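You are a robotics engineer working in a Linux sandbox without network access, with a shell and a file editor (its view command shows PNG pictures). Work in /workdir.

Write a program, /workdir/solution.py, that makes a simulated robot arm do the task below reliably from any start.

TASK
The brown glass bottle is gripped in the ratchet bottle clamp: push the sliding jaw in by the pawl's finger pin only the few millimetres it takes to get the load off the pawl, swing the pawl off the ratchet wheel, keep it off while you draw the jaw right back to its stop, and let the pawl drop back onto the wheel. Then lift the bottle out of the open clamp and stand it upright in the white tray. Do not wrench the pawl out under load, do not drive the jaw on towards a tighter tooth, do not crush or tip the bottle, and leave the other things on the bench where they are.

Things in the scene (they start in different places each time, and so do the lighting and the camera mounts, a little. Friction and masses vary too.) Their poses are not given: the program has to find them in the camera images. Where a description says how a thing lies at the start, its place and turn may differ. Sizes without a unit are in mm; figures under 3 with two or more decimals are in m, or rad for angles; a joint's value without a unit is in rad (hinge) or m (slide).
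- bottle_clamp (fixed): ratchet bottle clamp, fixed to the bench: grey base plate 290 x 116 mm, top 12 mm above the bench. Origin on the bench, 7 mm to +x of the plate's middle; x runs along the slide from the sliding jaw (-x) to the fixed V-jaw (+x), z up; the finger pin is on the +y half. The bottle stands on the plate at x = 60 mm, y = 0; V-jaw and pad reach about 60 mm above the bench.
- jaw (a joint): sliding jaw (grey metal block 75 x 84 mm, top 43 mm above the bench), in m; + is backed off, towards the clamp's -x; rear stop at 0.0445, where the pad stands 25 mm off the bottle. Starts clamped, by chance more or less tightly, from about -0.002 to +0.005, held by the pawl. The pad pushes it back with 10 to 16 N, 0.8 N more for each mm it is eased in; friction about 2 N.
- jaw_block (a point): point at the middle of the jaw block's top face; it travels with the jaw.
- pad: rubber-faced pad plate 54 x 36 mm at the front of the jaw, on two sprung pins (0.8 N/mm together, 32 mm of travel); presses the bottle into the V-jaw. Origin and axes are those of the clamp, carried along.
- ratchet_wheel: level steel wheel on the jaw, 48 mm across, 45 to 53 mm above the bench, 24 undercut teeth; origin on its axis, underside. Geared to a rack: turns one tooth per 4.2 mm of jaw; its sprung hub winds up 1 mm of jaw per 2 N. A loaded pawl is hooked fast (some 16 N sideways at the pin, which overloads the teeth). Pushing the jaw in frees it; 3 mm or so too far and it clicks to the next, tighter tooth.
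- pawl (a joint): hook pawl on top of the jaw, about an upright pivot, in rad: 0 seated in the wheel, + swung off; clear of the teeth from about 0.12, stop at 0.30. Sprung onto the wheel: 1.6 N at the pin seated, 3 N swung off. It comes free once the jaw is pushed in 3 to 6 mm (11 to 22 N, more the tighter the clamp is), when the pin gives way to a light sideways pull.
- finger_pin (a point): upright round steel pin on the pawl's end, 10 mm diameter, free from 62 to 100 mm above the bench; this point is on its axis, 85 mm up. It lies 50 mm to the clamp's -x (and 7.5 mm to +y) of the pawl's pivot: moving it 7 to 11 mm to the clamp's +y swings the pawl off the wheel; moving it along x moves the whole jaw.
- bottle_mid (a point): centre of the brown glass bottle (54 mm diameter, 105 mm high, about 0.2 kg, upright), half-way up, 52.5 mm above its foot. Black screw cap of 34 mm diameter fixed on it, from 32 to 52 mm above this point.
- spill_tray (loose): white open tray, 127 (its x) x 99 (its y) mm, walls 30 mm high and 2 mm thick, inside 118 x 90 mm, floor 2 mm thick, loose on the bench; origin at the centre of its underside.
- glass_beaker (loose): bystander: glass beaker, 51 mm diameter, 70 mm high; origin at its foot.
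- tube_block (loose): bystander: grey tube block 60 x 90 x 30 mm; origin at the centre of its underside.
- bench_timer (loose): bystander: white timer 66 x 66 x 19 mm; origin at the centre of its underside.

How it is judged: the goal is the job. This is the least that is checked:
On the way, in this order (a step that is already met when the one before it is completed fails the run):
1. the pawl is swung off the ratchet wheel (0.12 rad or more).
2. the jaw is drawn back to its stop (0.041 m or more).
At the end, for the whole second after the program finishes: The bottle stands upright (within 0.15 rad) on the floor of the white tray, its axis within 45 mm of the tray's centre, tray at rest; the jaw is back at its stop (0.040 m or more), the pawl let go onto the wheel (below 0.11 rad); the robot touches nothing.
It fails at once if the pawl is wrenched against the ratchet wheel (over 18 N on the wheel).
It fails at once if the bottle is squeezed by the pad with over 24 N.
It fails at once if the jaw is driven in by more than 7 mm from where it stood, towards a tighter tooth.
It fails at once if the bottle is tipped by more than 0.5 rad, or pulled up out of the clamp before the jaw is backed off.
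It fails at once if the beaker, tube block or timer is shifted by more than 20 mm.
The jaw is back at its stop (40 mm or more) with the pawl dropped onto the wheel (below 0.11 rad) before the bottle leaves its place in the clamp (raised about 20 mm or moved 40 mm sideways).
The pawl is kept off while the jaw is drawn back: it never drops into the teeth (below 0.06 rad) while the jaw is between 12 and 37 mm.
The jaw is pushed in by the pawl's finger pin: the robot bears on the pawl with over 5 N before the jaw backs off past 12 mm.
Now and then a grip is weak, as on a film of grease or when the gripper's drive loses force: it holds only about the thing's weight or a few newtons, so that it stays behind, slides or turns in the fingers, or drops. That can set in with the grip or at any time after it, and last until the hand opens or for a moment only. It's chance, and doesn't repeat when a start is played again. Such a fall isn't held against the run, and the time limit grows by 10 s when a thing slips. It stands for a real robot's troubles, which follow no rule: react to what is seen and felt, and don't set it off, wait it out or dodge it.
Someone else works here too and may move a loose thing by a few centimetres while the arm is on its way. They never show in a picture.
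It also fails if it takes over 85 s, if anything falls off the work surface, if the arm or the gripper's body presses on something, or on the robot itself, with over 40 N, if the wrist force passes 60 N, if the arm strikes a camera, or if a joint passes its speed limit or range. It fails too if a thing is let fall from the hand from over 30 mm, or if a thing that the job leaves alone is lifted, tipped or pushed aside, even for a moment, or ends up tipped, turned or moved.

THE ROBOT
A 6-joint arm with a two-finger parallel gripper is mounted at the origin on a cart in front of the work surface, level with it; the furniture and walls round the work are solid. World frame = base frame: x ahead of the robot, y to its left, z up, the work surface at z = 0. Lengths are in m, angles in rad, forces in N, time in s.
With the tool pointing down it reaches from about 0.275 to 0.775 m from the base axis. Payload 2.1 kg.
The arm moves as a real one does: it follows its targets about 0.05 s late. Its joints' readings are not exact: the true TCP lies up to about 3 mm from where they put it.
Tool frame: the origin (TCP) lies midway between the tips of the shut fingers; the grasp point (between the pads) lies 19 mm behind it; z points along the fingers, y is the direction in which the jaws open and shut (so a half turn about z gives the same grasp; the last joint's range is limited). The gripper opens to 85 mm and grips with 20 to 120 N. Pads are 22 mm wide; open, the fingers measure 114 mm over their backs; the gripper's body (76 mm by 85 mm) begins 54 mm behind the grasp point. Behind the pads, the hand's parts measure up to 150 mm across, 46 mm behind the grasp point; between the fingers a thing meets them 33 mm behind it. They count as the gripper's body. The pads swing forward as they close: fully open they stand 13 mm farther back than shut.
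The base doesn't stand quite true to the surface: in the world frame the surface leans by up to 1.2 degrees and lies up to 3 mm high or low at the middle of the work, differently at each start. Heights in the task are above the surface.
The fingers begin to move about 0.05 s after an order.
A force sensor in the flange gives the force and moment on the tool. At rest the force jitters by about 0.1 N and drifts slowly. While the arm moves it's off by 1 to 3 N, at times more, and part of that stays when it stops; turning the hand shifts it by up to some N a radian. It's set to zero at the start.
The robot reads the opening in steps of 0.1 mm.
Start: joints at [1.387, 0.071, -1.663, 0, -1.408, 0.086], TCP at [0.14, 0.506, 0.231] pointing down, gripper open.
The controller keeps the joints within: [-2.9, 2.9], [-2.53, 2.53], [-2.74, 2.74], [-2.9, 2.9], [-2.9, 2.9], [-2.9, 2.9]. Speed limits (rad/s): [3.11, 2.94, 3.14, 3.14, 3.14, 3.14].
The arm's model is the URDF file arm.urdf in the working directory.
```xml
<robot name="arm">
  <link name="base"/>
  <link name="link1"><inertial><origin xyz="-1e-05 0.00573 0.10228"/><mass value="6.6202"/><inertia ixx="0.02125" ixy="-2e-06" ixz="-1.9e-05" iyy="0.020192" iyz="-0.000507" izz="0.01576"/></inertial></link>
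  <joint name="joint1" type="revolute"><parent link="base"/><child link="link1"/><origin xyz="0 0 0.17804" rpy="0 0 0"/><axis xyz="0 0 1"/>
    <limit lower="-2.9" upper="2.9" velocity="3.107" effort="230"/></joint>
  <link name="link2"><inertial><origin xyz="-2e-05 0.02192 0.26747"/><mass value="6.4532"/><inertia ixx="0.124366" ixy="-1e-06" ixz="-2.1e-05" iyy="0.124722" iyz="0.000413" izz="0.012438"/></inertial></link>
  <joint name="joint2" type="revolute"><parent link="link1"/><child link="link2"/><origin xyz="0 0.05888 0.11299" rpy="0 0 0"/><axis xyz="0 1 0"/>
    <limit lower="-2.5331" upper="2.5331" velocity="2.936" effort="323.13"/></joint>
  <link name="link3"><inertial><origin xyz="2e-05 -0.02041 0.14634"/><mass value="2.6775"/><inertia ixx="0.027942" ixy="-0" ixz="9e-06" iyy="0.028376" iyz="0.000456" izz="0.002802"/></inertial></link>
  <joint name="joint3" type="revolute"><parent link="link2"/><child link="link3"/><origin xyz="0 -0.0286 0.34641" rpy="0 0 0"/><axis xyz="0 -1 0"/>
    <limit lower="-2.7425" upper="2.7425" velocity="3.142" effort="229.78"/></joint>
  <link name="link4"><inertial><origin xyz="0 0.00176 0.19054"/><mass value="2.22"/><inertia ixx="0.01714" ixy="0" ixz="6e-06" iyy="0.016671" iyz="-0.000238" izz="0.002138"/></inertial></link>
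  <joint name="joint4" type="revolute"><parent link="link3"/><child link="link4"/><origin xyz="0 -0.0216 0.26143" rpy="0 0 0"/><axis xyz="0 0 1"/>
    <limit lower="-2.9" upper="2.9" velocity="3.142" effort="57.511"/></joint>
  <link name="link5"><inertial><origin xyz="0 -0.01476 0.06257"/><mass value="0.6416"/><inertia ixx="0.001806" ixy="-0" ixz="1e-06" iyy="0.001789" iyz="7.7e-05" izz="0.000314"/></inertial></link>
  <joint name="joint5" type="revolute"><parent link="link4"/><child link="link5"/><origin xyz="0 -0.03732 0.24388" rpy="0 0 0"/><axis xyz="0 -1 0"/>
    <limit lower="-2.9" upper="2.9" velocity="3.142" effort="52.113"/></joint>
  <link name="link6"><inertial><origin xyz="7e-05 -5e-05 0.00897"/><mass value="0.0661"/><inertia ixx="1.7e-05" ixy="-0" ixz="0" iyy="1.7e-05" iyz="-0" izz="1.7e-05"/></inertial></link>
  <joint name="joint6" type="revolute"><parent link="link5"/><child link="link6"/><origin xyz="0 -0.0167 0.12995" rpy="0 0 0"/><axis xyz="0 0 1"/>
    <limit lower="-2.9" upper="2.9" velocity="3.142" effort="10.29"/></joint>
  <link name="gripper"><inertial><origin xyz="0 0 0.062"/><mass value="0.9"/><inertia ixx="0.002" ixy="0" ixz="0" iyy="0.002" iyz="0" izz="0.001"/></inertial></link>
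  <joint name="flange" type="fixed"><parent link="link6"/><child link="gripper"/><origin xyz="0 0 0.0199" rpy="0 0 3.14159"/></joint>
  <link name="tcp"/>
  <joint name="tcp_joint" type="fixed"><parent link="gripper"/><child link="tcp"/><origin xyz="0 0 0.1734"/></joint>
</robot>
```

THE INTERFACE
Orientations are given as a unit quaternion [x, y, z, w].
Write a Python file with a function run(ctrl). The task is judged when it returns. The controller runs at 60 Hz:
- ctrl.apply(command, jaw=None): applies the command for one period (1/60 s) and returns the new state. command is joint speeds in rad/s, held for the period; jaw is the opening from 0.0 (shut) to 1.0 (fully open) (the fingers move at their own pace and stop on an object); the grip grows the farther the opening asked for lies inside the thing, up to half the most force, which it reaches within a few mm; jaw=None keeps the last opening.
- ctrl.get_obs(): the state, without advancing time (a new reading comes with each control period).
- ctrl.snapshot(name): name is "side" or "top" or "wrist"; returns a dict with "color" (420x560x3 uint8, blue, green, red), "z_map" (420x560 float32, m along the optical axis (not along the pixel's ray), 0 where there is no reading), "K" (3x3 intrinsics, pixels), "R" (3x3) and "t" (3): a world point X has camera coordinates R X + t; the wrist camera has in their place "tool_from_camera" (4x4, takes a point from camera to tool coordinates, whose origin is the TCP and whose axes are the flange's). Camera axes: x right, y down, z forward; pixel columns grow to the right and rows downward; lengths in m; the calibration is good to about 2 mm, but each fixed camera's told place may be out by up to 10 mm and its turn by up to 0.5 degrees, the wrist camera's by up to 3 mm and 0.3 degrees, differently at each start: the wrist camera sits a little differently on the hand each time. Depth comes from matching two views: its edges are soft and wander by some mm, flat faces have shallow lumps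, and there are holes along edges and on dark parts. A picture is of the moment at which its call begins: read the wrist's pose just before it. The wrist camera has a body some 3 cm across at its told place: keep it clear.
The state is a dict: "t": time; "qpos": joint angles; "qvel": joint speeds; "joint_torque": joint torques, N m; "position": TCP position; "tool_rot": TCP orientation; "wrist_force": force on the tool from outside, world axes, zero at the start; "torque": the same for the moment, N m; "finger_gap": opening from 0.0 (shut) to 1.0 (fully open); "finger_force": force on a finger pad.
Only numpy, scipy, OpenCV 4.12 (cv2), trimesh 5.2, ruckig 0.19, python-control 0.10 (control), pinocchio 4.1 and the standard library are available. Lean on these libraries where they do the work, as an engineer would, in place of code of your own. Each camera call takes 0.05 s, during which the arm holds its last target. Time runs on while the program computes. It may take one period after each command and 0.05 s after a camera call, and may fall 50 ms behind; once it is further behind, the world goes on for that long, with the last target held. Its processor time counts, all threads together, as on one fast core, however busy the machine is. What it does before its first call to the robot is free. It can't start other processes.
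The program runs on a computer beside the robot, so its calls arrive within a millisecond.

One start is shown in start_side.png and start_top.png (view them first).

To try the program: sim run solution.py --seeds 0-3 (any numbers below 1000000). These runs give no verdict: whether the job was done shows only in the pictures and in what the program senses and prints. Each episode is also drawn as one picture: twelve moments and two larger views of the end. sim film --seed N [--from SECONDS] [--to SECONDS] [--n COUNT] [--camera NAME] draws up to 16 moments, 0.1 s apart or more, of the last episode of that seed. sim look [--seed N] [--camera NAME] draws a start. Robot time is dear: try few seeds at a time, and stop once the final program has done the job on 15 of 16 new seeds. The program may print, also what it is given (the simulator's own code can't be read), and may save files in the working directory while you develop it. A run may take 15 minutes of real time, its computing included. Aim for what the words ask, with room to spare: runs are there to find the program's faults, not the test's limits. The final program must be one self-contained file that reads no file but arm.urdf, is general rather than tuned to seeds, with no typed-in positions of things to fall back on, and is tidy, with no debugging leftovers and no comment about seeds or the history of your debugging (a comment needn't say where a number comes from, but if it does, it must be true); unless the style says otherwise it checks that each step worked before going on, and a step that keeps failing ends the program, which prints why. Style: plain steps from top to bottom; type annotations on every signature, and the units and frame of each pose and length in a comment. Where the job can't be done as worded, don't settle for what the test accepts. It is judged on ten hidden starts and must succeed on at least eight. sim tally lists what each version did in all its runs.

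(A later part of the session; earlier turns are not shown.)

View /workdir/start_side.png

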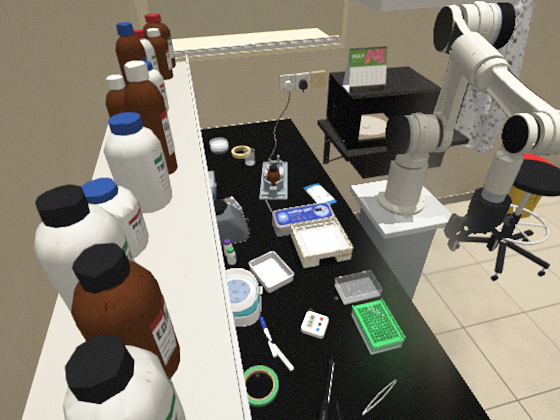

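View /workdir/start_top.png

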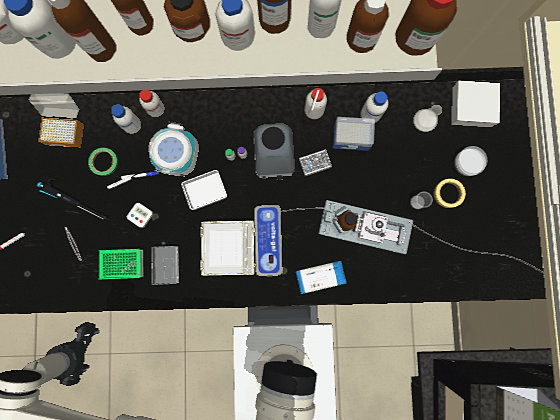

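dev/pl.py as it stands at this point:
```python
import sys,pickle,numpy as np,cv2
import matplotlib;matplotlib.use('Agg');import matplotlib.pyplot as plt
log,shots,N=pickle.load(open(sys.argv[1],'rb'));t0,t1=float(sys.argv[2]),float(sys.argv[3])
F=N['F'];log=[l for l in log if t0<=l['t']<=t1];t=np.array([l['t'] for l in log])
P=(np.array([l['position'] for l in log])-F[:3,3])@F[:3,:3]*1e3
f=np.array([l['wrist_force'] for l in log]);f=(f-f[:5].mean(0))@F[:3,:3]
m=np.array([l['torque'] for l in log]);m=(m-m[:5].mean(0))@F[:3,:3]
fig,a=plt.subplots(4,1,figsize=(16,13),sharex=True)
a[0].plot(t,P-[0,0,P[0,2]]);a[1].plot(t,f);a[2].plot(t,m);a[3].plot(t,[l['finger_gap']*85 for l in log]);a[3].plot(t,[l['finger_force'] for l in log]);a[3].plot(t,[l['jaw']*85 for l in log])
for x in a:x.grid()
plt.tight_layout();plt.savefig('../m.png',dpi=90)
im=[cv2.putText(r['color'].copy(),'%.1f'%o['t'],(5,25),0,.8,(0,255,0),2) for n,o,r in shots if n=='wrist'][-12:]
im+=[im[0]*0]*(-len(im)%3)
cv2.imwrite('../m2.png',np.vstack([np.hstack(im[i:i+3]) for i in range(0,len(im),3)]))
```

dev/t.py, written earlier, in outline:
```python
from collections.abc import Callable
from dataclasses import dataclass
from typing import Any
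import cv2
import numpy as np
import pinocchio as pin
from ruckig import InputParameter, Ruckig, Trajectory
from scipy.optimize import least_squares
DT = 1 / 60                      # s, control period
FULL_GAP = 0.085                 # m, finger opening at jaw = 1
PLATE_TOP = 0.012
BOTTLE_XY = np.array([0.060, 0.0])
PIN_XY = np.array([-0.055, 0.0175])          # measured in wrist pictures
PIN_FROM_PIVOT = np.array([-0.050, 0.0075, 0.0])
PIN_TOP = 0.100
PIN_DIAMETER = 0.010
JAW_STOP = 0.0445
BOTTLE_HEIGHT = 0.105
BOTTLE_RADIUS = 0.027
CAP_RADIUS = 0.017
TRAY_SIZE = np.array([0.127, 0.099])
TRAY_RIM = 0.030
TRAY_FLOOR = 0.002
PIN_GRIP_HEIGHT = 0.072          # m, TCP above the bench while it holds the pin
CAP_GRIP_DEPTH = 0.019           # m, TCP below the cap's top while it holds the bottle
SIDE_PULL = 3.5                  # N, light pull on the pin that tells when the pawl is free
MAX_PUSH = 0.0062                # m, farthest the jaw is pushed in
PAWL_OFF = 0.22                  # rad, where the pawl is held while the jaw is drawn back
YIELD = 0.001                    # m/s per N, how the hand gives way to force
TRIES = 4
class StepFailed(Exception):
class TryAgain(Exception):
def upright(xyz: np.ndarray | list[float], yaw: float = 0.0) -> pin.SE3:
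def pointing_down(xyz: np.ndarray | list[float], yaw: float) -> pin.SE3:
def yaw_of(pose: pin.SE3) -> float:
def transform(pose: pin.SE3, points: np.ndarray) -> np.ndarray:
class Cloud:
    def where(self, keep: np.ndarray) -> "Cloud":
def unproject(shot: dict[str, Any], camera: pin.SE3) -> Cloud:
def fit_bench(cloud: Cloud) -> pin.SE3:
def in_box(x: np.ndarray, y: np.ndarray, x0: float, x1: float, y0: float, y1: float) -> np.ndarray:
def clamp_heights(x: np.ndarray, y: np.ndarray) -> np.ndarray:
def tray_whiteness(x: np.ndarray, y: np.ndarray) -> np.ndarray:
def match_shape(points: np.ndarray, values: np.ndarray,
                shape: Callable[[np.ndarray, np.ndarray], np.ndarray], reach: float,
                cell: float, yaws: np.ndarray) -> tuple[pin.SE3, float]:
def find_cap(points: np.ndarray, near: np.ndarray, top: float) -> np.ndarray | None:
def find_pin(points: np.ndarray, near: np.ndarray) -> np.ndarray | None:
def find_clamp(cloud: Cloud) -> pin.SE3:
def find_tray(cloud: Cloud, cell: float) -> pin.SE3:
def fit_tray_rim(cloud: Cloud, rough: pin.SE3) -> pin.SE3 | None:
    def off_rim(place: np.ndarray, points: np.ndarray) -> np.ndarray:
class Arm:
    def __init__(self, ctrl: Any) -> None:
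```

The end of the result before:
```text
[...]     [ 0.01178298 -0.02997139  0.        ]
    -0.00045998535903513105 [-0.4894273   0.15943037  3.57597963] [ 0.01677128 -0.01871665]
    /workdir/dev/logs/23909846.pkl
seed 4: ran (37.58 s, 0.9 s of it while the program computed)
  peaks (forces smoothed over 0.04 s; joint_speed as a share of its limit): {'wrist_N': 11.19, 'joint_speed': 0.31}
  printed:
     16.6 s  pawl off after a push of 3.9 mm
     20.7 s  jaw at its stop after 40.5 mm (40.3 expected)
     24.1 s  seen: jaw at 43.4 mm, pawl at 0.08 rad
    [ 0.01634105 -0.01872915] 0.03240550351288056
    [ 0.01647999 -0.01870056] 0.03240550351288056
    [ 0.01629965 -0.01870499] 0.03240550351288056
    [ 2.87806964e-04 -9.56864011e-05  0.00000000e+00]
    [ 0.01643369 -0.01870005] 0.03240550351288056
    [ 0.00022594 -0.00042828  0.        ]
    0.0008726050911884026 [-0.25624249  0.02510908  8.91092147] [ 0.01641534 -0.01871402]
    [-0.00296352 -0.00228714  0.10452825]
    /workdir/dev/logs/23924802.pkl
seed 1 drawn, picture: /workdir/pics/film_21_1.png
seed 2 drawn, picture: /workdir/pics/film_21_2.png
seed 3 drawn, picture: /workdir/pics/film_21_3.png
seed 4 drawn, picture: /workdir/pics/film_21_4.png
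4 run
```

```bash
cd /workdir/dev; python pl.py logs/23909846.pkl 6.5 25.8; cp ../m2.png ../m3.png; python pl.py logs/23923731.pkl 8.7 22.5
```

View /workdir/m.png

View /workdir/m3.png

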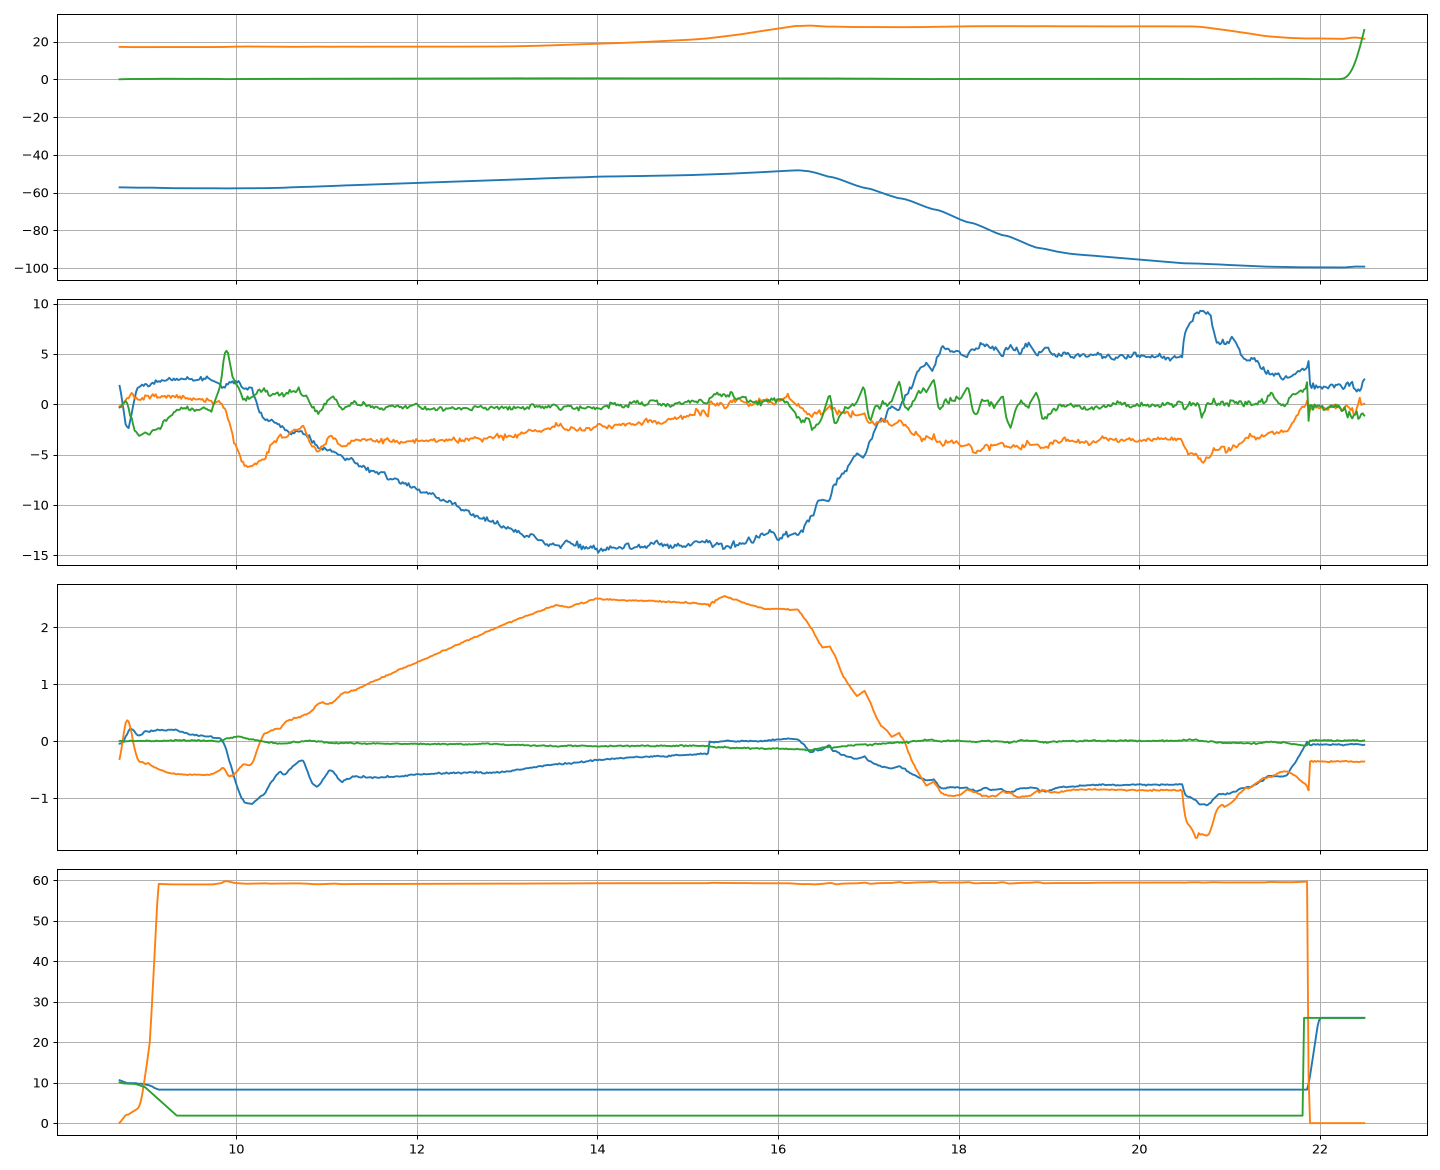

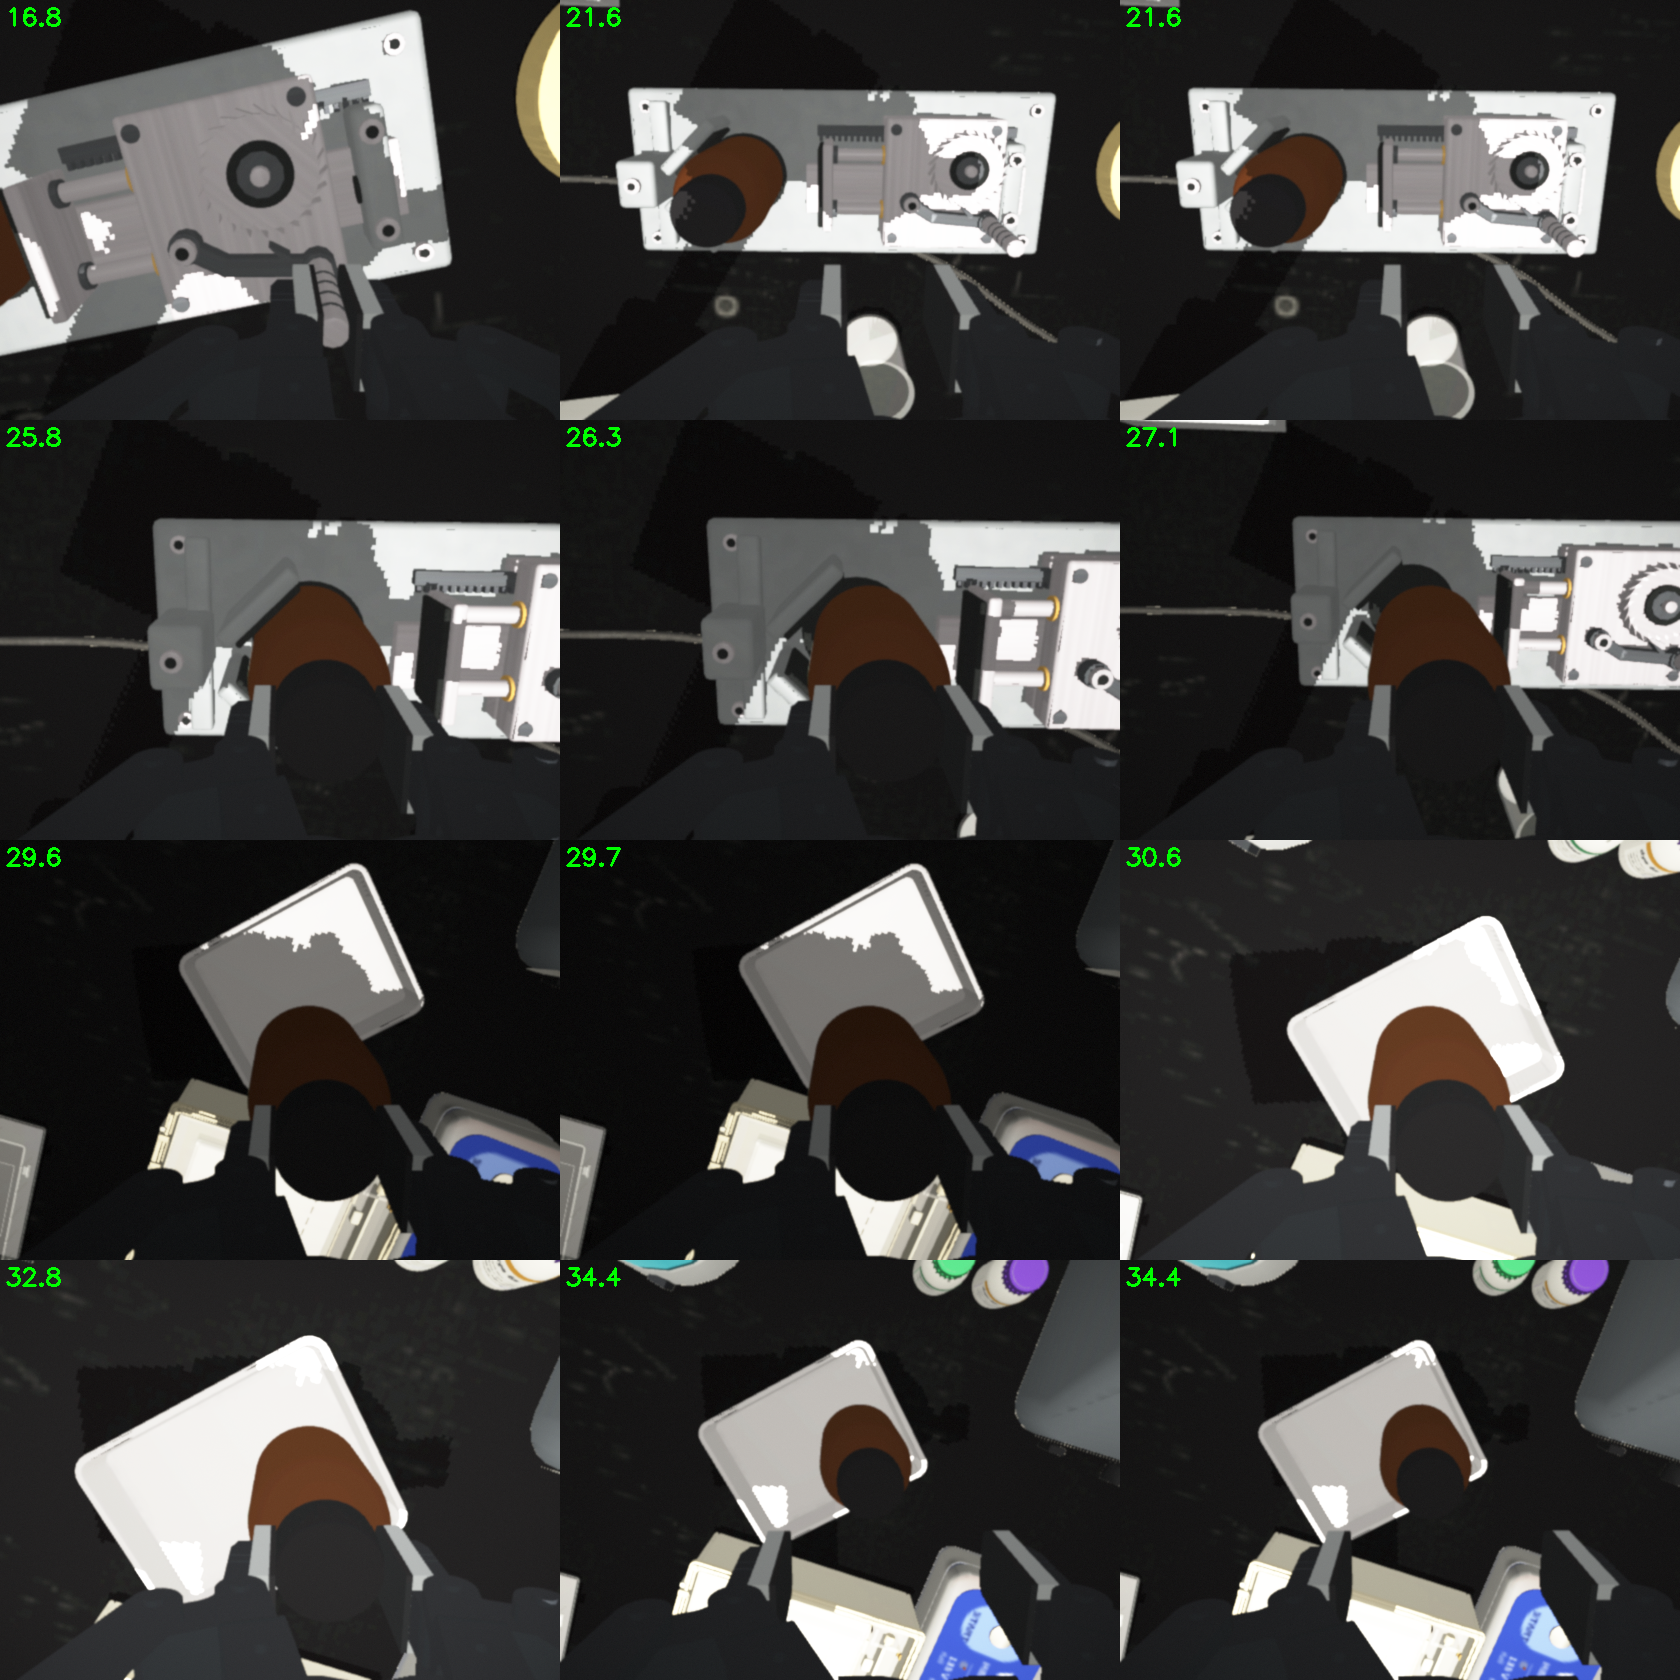

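```bash
cd /workdir/dev; cat > a5.py <<'E'
from t import *
import pickle,sys
def rimh(x,y):
    o=np.maximum(np.abs(x)-TRAY_SIZE[0]/2,np.abs(y)-TRAY_SIZE[1]/2)
    return np.where(o>0.008,np.nan,np.where((o>-.006)&(o<0.001),.026,0.))
for f in sys.argv[1:]:
  log,shots,N=pickle.load(open(f,'rb'));F=pin.SE3(N['F']);print(f);last=None
  for n,o,s in shots[2:]:
    if n!='wrist':continue
    tool=F.inverse()*pin.SE3(pin.Quaternion(o['tool_rot']).matrix(),o['position']);cam=tool*pin.SE3(s['tool_from_camera'])
    c=unproject(s,cam);P=c.points
    if tool.translation[0]<0 :
        # hub: dark ring, rays cut at its height
        v,u=np.nonzero(s['color'].max(2)<.55*np.median(c.colours[(abs(P[:,2]-.044)<.003)&(abs(P[:,1])<.04)].max(1).clip(0,130)));K=s['K']
        r=np.c_[(u-K[0,2])/K[0,0],(v-K[1,2])/K[1,1],np.ones(len(u))]@cam.rotation.T;Q=cam.translation+r*((.056-cam.translation[2])/r[:,2])[:,None]
        p=find_pin(P,np.array([-.078,.02])) if tool.translation[2]>.15 else tool.translation
        h=np.array([p[0]+.014,-.0115])
        for i in range(6): k=np.linalg.norm(Q[:,:2]-h,axis=1)<.015;h=(Q[k,:2].max(0)+Q[k,:2].min(0))/2
        print(' %.1f'%o['t'],'tcp',(tool.translation*1e3).round(1),'hub',(h*1e3).round(1),'pin-hub',((p[:2]-h)*1e3).round(1))
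    elif tool.translation[0]>.25:
        b=fit_bench(c);P=transform(b.inverse(),P);c=Cloud(P,c.colours)
        d=np.linalg.norm(P[:,:2]-tool.translation[:2],axis=1)
        c=c.where((d<.18)&(P[:,2]<.038)&(P[:,2]>-.01))
        T,e=match_shape(c.points,c.points[:,2],rimh,.095,.003,np.radians(np.arange(0,180,5)));T2=fit_tray_rim(c,T)
        print(' %.1f'%o['t'],'tray',round(e,2),(T.translation*1e3).round(1),None if T2 is None else (T2.translation*1e3).round(1),round(tool.translation[2],3))
E
python a5.py logs/23909321.pkl logs/23923731.pkl logs/23909846.pkl logs/23924802.pkl
```

```text
logs/23909321.pkl
 2.5 tray 0.46 [ 468.7 -228.8    0. ] [ 468.3 -228.1    0. ] 0.22
Traceback (most recent call last):
  File "/workdir/dev/a5.py", line 18, in <module>
    for i in range(6): k=np.linalg.norm(Q[:,:2]-h,axis=1)<.015;h=(Q[k,:2].max(0)+Q[k,:2].min(0))/2
                                                                  ~~~~~~~~~~~^^^
ValueError: zero-size array to reduction operation maximum which has no identity
```

```bash
cd /workdir/dev; python - <<'E'
s=open('a5.py').read()
s=s.replace("v,u=np.nonzero(s['color'].max(2)<.55*np.median(c.colours[(abs(P[:,2]-.044)<.003)&(abs(P[:,1])<.04)].max(1).clip(0,130)))","g=s['color'].max(2);v,u=np.nonzero(g<.6*np.percentile(c.colours[(abs(P[:,2]-.044)<.002)&(P[:,1]<-.02)&(P[:,1]>-.04)&(P[:,0]<0)].max(1),30))")
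s=s.replace("p[0]+.014","p[0]+.013").replace("for i in range(6): k=np.linalg.norm(Q[:,:2]-h,axis=1)<.015;h=(Q[k,:2].max(0)+Q[k,:2].min(0))/2","for i in range(6): k=np.linalg.norm(Q[:,:2]-h,axis=1)<.014;h=Q[k,:2].mean(0)")
open('a5.py','w').write(s)
E
python a5.py logs/23909321.pkl logs/23923731.pkl logs/23909846.pkl logs/23924802.pkl 2>&1 | grep -v -i warn
```

```text
logs/23909321.pkl
 2.5 tray 0.46 [ 468.7 -228.8    0. ] [ 468.3 -228.1    0. ] 0.22
 4.8 tcp [ -8.7   2.2 179.1] hub [-40.  -11.3] pin-hub [-16.5  28.4]
 4.8 tcp [ -8.8   2.2 179.2] hub [-40.  -11.3] pin-hub [-16.2  29. ]
 10.5 tcp [-59.5  17.4  72.4] hub [-40.8 -10.3] pin-hub [-18.6  27.6]
 15.7 tcp [-53.2  28.1  72.6] hub [-38.4 -11.8] pin-hub [-14.8  39.9]
 16.0 tcp [-55.4  28.2  72.6] hub [-40.5 -11.9] pin-hub [-14.9  40.1]
 16.4 tcp [-61.2  28.1  72.5] hub [-46.1 -11.8] pin-hub [-15.1  39.9]
 16.8 tcp [-66.6  28.1  72.3] hub [-51.2 -11.8] pin-hub [-15.4  39.9]
 17.2 tcp [-72.3  28.3  72.2] hub [-57.  -11.8] pin-hub [-15.3  40.1]
 17.6 tcp [-79.4  27.9  72.3] hub [-63.8 -11.7] pin-hub [-15.5  39.6]
 17.9 tcp [-86.1  28.3  72.4] hub [-70.8 -11.6] pin-hub [-15.3  39.9]
 18.3 tcp [-92.6  28.2  72.5] hub [-77.3 -11.4] pin-hub [-15.4  39.6]
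 22.9 tcp [-20.2   5.2 189.5] hub [-82.9 -11. ] pin-hub [-14.9  32.8]
 22.9 tcp [-20.2   5.1 189.5] hub [-82.9 -11. ] pin-hub [-14.8  33.2]
 31.0 tray 0.56 [477.3 -75.4   0. ] None 0.171
 31.0 tray 0.56 [477.3 -75.2   0. ] None 0.171
 32.0 tray 0.6 [ 296.6 -105.1    0. ] None 0.129
 34.0 tray 0.61 [ 322.1 -335.2    0. ] [ 326.3 -330.9    0. ] 0.086
 35.5 tray 0.6 [501.4 -91.1   0. ] [466.2 -79.8   0. ] 0.186
 35.6 tray 0.6 [501.3 -91.    0. ] [491.5 -87.2   0. ] 0.186
logs/23923731.pkl
 2.5 tray 0.41 [573.1  70.8   0. ] [573.1  70.7   0. ] 0.233
 4.9 tcp [-18.2  -2.1 192.3] hub [-41.9 -10.9] pin-hub [-15.2  28.5]
 4.9 tcp [-18.2  -2.2 192.4] hub [-41.9 -10.9] pin-hub [-15.3  28.6]
 9.7 tcp [-57.8  17.1  72.6] hub [-42.7 -11.1] pin-hub [-15.   28.2]
 16.1 tcp [-48.4  27.8  72.9] hub [-36.5 -11. ] pin-hub [-12.   38.9]
 16.5 tcp [-50.7  28.1  72.9] hub [-38.8 -11. ] pin-hub [-11.8  39.1]
 16.9 tcp [-56.4  27.7  72.8] hub [-44.3 -11. ] pin-hub [-12.1  38.7]
 17.3 tcp [-61.9  27.6  72.7] hub [-49.8 -10.9] pin-hub [-12.1  38.5]
 17.6 tcp [-67.7  27.7  72.6] hub [-55.2 -11. ] pin-hub [-12.5  38.7]
 18.0 tcp [-74.5  28.   72.6] hub [-62.1 -10.8] pin-hub [-12.4  38.9]
 18.4 tcp [-81.3  28.1  72.6] hub [-68.9 -10.9] pin-hub [-12.4  39. ]
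 18.8 tcp [-88.   28.1  72.6] hub [-75.6 -10.8] pin-hub [-12.4  38.9]
 24.0 tcp [-20.6   5.2 190.1] hub [-85.6 -10.1] pin-hub [-13.1  32.6]
 24.1 tcp [-20.5   5.2 190.1] hub [-85.5 -10.2] pin-hub [-12.9  32.7]
 32.4 tray 0.58 [463.3 158.8   0. ] None 0.171
 32.4 tray 0.57 [475.3 159.    0. ] None 0.171
 33.4 tray 0.6 [663.6 -83.5   0. ] None 0.13
 35.3 tray 0.58 [532.9 188.5   0. ] None 0.088
 36.8 tray 0.58 [488.8 178.3   0. ] [481.4 177.    0. ] 0.187
 36.9 tray 0.58 [488.6 178.1   0. ] [481.6 177.1   0. ] 0.187
logs/23909846.pkl
 2.7 tray 0.53 [513.5 -65.2   0. ] [512.4 -65.7   0. ] 0.229
 5.0 tcp [-25.3   9.4 195.3] hub [-43.7 -11.1] pin-hub [-15.1  28.7]
 5.0 tcp [-25.3   9.4 195.3] hub [-43.7 -11.1] pin-hub [-14.7  28.7]
 10.4 tcp [-60.7  17.5  72.2] hub [-45.  -11.5] pin-hub [-15.6  29. ]
 14.6 tcp [-55.4  28.3  72.4] hub [-42.9 -11.4] pin-hub [-12.4  39.7]
 14.9 tcp [-57.6  28.3  72.4] hub [-45.1 -11.4] pin-hub [-12.5  39.7]
 15.3 tcp [-63.3  27.9  72.2] hub [-50.4 -11.3] pin-hub [-12.9  39.2]
 15.7 tcp [-69.1  27.9  72.1] hub [-56.  -11.3] pin-hub [-13.1  39.2]
 16.1 tcp [-75.9  28.2  72.2] hub [-62.9 -11.2] pin-hub [-13.   39.4]
 16.4 tcp [-82.7  28.3  72.3] hub [-69.8 -11.1] pin-hub [-12.9  39.4]
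 16.8 tcp [-89.6  28.2  72.4] hub [-76.6 -11.1] pin-hub [-13.   39.2]
 21.6 tcp [-20.3   5.3 189.6] hub [-82.5 -10.4] pin-hub [-15.  32.]
 21.6 tcp [-20.3   5.3 189.6] hub [-82.5 -10.4] pin-hub [-15.2  32.3]
 29.6 tray 0.57 [341.6  34.9   0. ] None 0.171
 29.7 tray 0.57 [356.4  48.6   0. ] None 0.171
 30.6 tray 0.59 [ 333.5 -177.9    0. ] None 0.129
 32.8 tray 0.57 [520.9  60.7   0. ] [526.6  54.7   0. ] 0.086
 34.4 tray 0.56 [ 337.6 -207.7    0. ] None 0.185
 34.4 tray 0.55 [ 337.7 -202.2    0. ] None 0.185
logs/23924802.pkl
 3.1 tray 0.53 [384.6  10.3   0. ] [383.4   9.5   0. ] 0.223
 5.0 tcp [-16.4  11.5 185. ] hub [-44.1 -11.4] pin-hub [-15.2  28.6]
 5.1 tcp [-16.4  11.5 185.1] hub [-44.1 -11.4] pin-hub [-15.1  28.1]
 11.2 tcp [-61.1  17.1  72.7] hub [-44.9 -10.4] pin-hub [-16.3  27.5]
 16.6 tcp [-54.7  28.   72.8] hub [-41.8 -10.7] pin-hub [-12.9  38.6]
 17.0 tcp [-56.5  27.9  72.8] hub [-43.6 -10.8] pin-hub [-12.9  38.7]
 17.4 tcp [-62.3  27.4  72.7] hub [-49.  -10.8] pin-hub [-13.3  38.2]
 17.7 tcp [-68.   27.6  72.6] hub [-54.2 -10.4] pin-hub [-13.8  38. ]
 18.1 tcp [-74.6  27.9  72.6] hub [-60.8 -10.5] pin-hub [-13.8  38.4]
 18.5 tcp [-81.7  27.9  72.7] hub [-68.3 -10.9] pin-hub [-13.4  38.8]
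 18.9 tcp [-88.4  28.   72.7] hub [-75.2 -11.5] pin-hub [-13.2  39.6]
 24.1 tcp [-20.3   4.8 190.5] hub [-83.9 -11.4] pin-hub [-14.6  33.3]
 24.1 tcp [-20.3   4.8 190.5] hub [-83.9 -11.4] pin-hub [-14.6  32.9]
 31.6 tray 0.58 [194.2 106.2   0. ] None 0.171
 31.7 tray 0.58 [266.3  94.6   0. ] None 0.171
 32.6 tray 0.57 [ 287.9 -132.1    0. ] None 0.129
 34.6 tray 0.57 [ 271.8 -129.2    0. ] None 0.087
 36.1 tray 0.56 [ 287.3 -131.3    0. ] None 0.186
 36.2 tray 0.56 [ 275.3 -140.4    0. ] None 0.186
```

```bash
cd /workdir/dev; cat > a6.py <<'E'
from t import *
import pickle,sys,time
def fit_rim(cloud, rough):
    def off_rim(place, points):
        local = transform(upright([*place[:2], 0.0], place[2]).inverse(), points)
        return (np.abs(local[:, :2]) - (TRAY_SIZE / 2 - 0.003)).max(axis=1)
    place = np.r_[rough.translation[:2], yaw_of(rough)]
    rim = cloud.points[(np.abs(cloud.points[:, 2] - TRAY_RIM + 0.004) < 0.008) & (cloud.colours.min(axis=1) > 60)]
    rim = rim[np.abs(off_rim(place, rim)) < 0.012]
    if len(rim) < 50: return rough,0
    fit = least_squares(off_rim, place, args=(rim,), loss="cauchy", f_scale=0.002)
    on=rim[np.abs(fit.fun)<.003,:2]-fit.x[:2]
    return upright([*fit.x[:2], 0.0], fit.x[2]), len(np.unique(np.degrees(np.arctan2(on[:,1],on[:,0]))//5))/72
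for f in sys.argv[1:]:
  log,shots,N=pickle.load(open(f,'rb'));F=pin.SE3(N['F']);print(f);last=None
  for n,o,s in shots[2:]:
    if n!='wrist':continue
    tool=F.inverse()*pin.SE3(pin.Quaternion(o['tool_rot']).matrix(),o['position']);cam=tool*pin.SE3(s['tool_from_camera'])
    if tool.translation[0]>.25:
        c=unproject(s,cam);t=time.process_time()
        b=fit_bench(c);P=transform(b.inverse(),c.points);c=Cloud(P,c.colours)
        d=np.linalg.norm(P[:,:2]-tool.translation[:2],axis=1)
        g=c.colours.astype(int);brown=(g[:,2]>1.5*g[:,0]+8)
        c=c.where((d<.19)&(P[:,2]<.036)&(P[:,2]>-.01)&~brown)
        m=c.colours.min(1)*1.;w=np.clip((m-np.percentile(m,20)-15)/50,0,1)
        T,e=match_shape(c.points,w,tray_whiteness,.11,.004,np.radians(np.arange(0,180,6)));T2,cov=fit_rim(c,T)
        print(' %.1f'%o['t'],'tray',round(e,2),(T.translation*1e3).round(1),(T2.translation*1e3).round(1),round(cov,2),round(tool.translation[2],3),round(b.translation[2]+(b.rotation[2,:2]@-tool.translation[:2]*-1),4),round(time.process_time()-t,2))
E
python a6.py logs/23909321.pkl logs/23923731.pkl logs/23909846.pkl logs/23924802.pkl 2>&1
```

```text
logs/23909321.pkl
 2.5 tray 0.22 [ 444.7 -223.5    0. ] [ 455.4 -213.8    0. ] 0.51 0.22 -0.0022 0.49
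 31.0 tray 0.22 [ 468.5 -235.4    0. ] [ 468.1 -228.3    0. ] 0.79 0.171 -0.0022 0.45
 31.0 tray 0.23 [ 468.5 -235.2    0. ] [ 468.3 -228.4    0. ] 0.81 0.171 -0.0022 0.45
 32.0 tray 0.35 [ 468.2 -232.1    0. ] [ 468.  -229.1    0. ] 0.75 0.129 -0.0022 0.46
 34.0 tray 0.35 [ 470.1 -233.2    0. ] [ 467.5 -229.4    0. ] 0.72 0.086 -0.0023 0.46
 35.5 tray 0.35 [ 442.4 -226.2    0. ] [ 451.2 -239.1    0. ] 0.58 0.186 -0.0022 0.41
 35.6 tray 0.35 [ 430.3 -222.     0. ] [ 435.  -211.9    0. ] 0.25 0.186 -0.0022 0.46
logs/23923731.pkl
 2.5 tray 0.2 [571.5  70.4   0. ] [573.   70.6   0. ] 1.0 0.233 -0.0009 0.46
 32.4 tray 0.19 [565.6  47.4   0. ] [568.5  52.2   0. ] 0.81 0.171 -0.0008 0.55
 32.4 tray 0.19 [565.8  47.1   0. ] [568.5  52.3   0. ] 0.81 0.171 -0.0008 0.58
 33.4 tray 0.36 [572.7  52.5   0. ] [568.9  51.5   0. ] 0.75 0.13 -0.0008 0.57
 35.3 tray 0.38 [571.9  52.5   0. ] [568.7  51.4   0. ] 0.75 0.088 -0.0007 0.57
 36.8 tray 0.39 [567.4  55.1   0. ] [568.8  52.3   0. ] 0.99 0.187 -0.0009 0.48
 36.9 tray 0.38 [567.5  55.1   0. ] [568.8  52.4   0. ] 0.97 0.187 -0.0008 0.48
logs/23909846.pkl
 2.7 tray 0.17 [512.5 -68.2   0. ] [512.4 -65.8   0. ] 1.0 0.229 -0.0027 0.46
 29.6 tray 0.22 [513.5 -68.6   0. ] [512.2 -65.8   0. ] 0.81 0.171 -0.0031 0.46
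 29.7 tray 0.23 [513.6 -69.    0. ] [512.4 -65.9   0. ] 0.81 0.171 -0.0031 0.46
 30.6 tray 0.37 [506.5 -70.9   0. ] [512.2 -66.4   0. ] 0.72 0.129 -0.0033 0.47
 32.8 tray 0.28 [512.9 -69.3   0. ] [511.8 -67.3   0. ] 0.69 0.086 -0.0032 0.47
 34.4 tray 0.29 [511.6 -69.8   0. ] [512.1 -66.3   0. ] 0.88 0.185 -0.0028 0.47
 34.4 tray 0.3 [511.8 -66.5   0. ] [512.2 -66.3   0. ] 0.88 0.185 -0.0029 0.46
logs/23924802.pkl
 3.1 tray 0.21 [384.8  10.3   0. ] [383.4   9.4   0. ] 1.0 0.223 -0.002 0.45
 31.6 tray 0.24 [382.3   4.2   0. ] [383.6   8.7   0. ] 0.79 0.171 -0.002 0.51
 31.7 tray 0.24 [382.3   4.6   0. ] [383.5   8.7   0. ] 0.79 0.171 -0.0019 0.46
 32.6 tray 0.34 [388.1   6.9   0. ] [383.3   8.2   0. ] 0.72 0.129 -0.002 0.47
 34.6 tray 0.37 [387.8   8.8   0. ] [383.2   7.8   0. ] 0.71 0.087 -0.002 0.58
 36.1 tray 0.37 [381.4  10.7   0. ] [383.3   8.9   0. ] 0.97 0.186 -0.0019 0.52
 36.2 tray 0.37 [381.3  10.6   0. ] [383.3   8.9   0. ] 0.99 0.186 -0.0019 0.46
```

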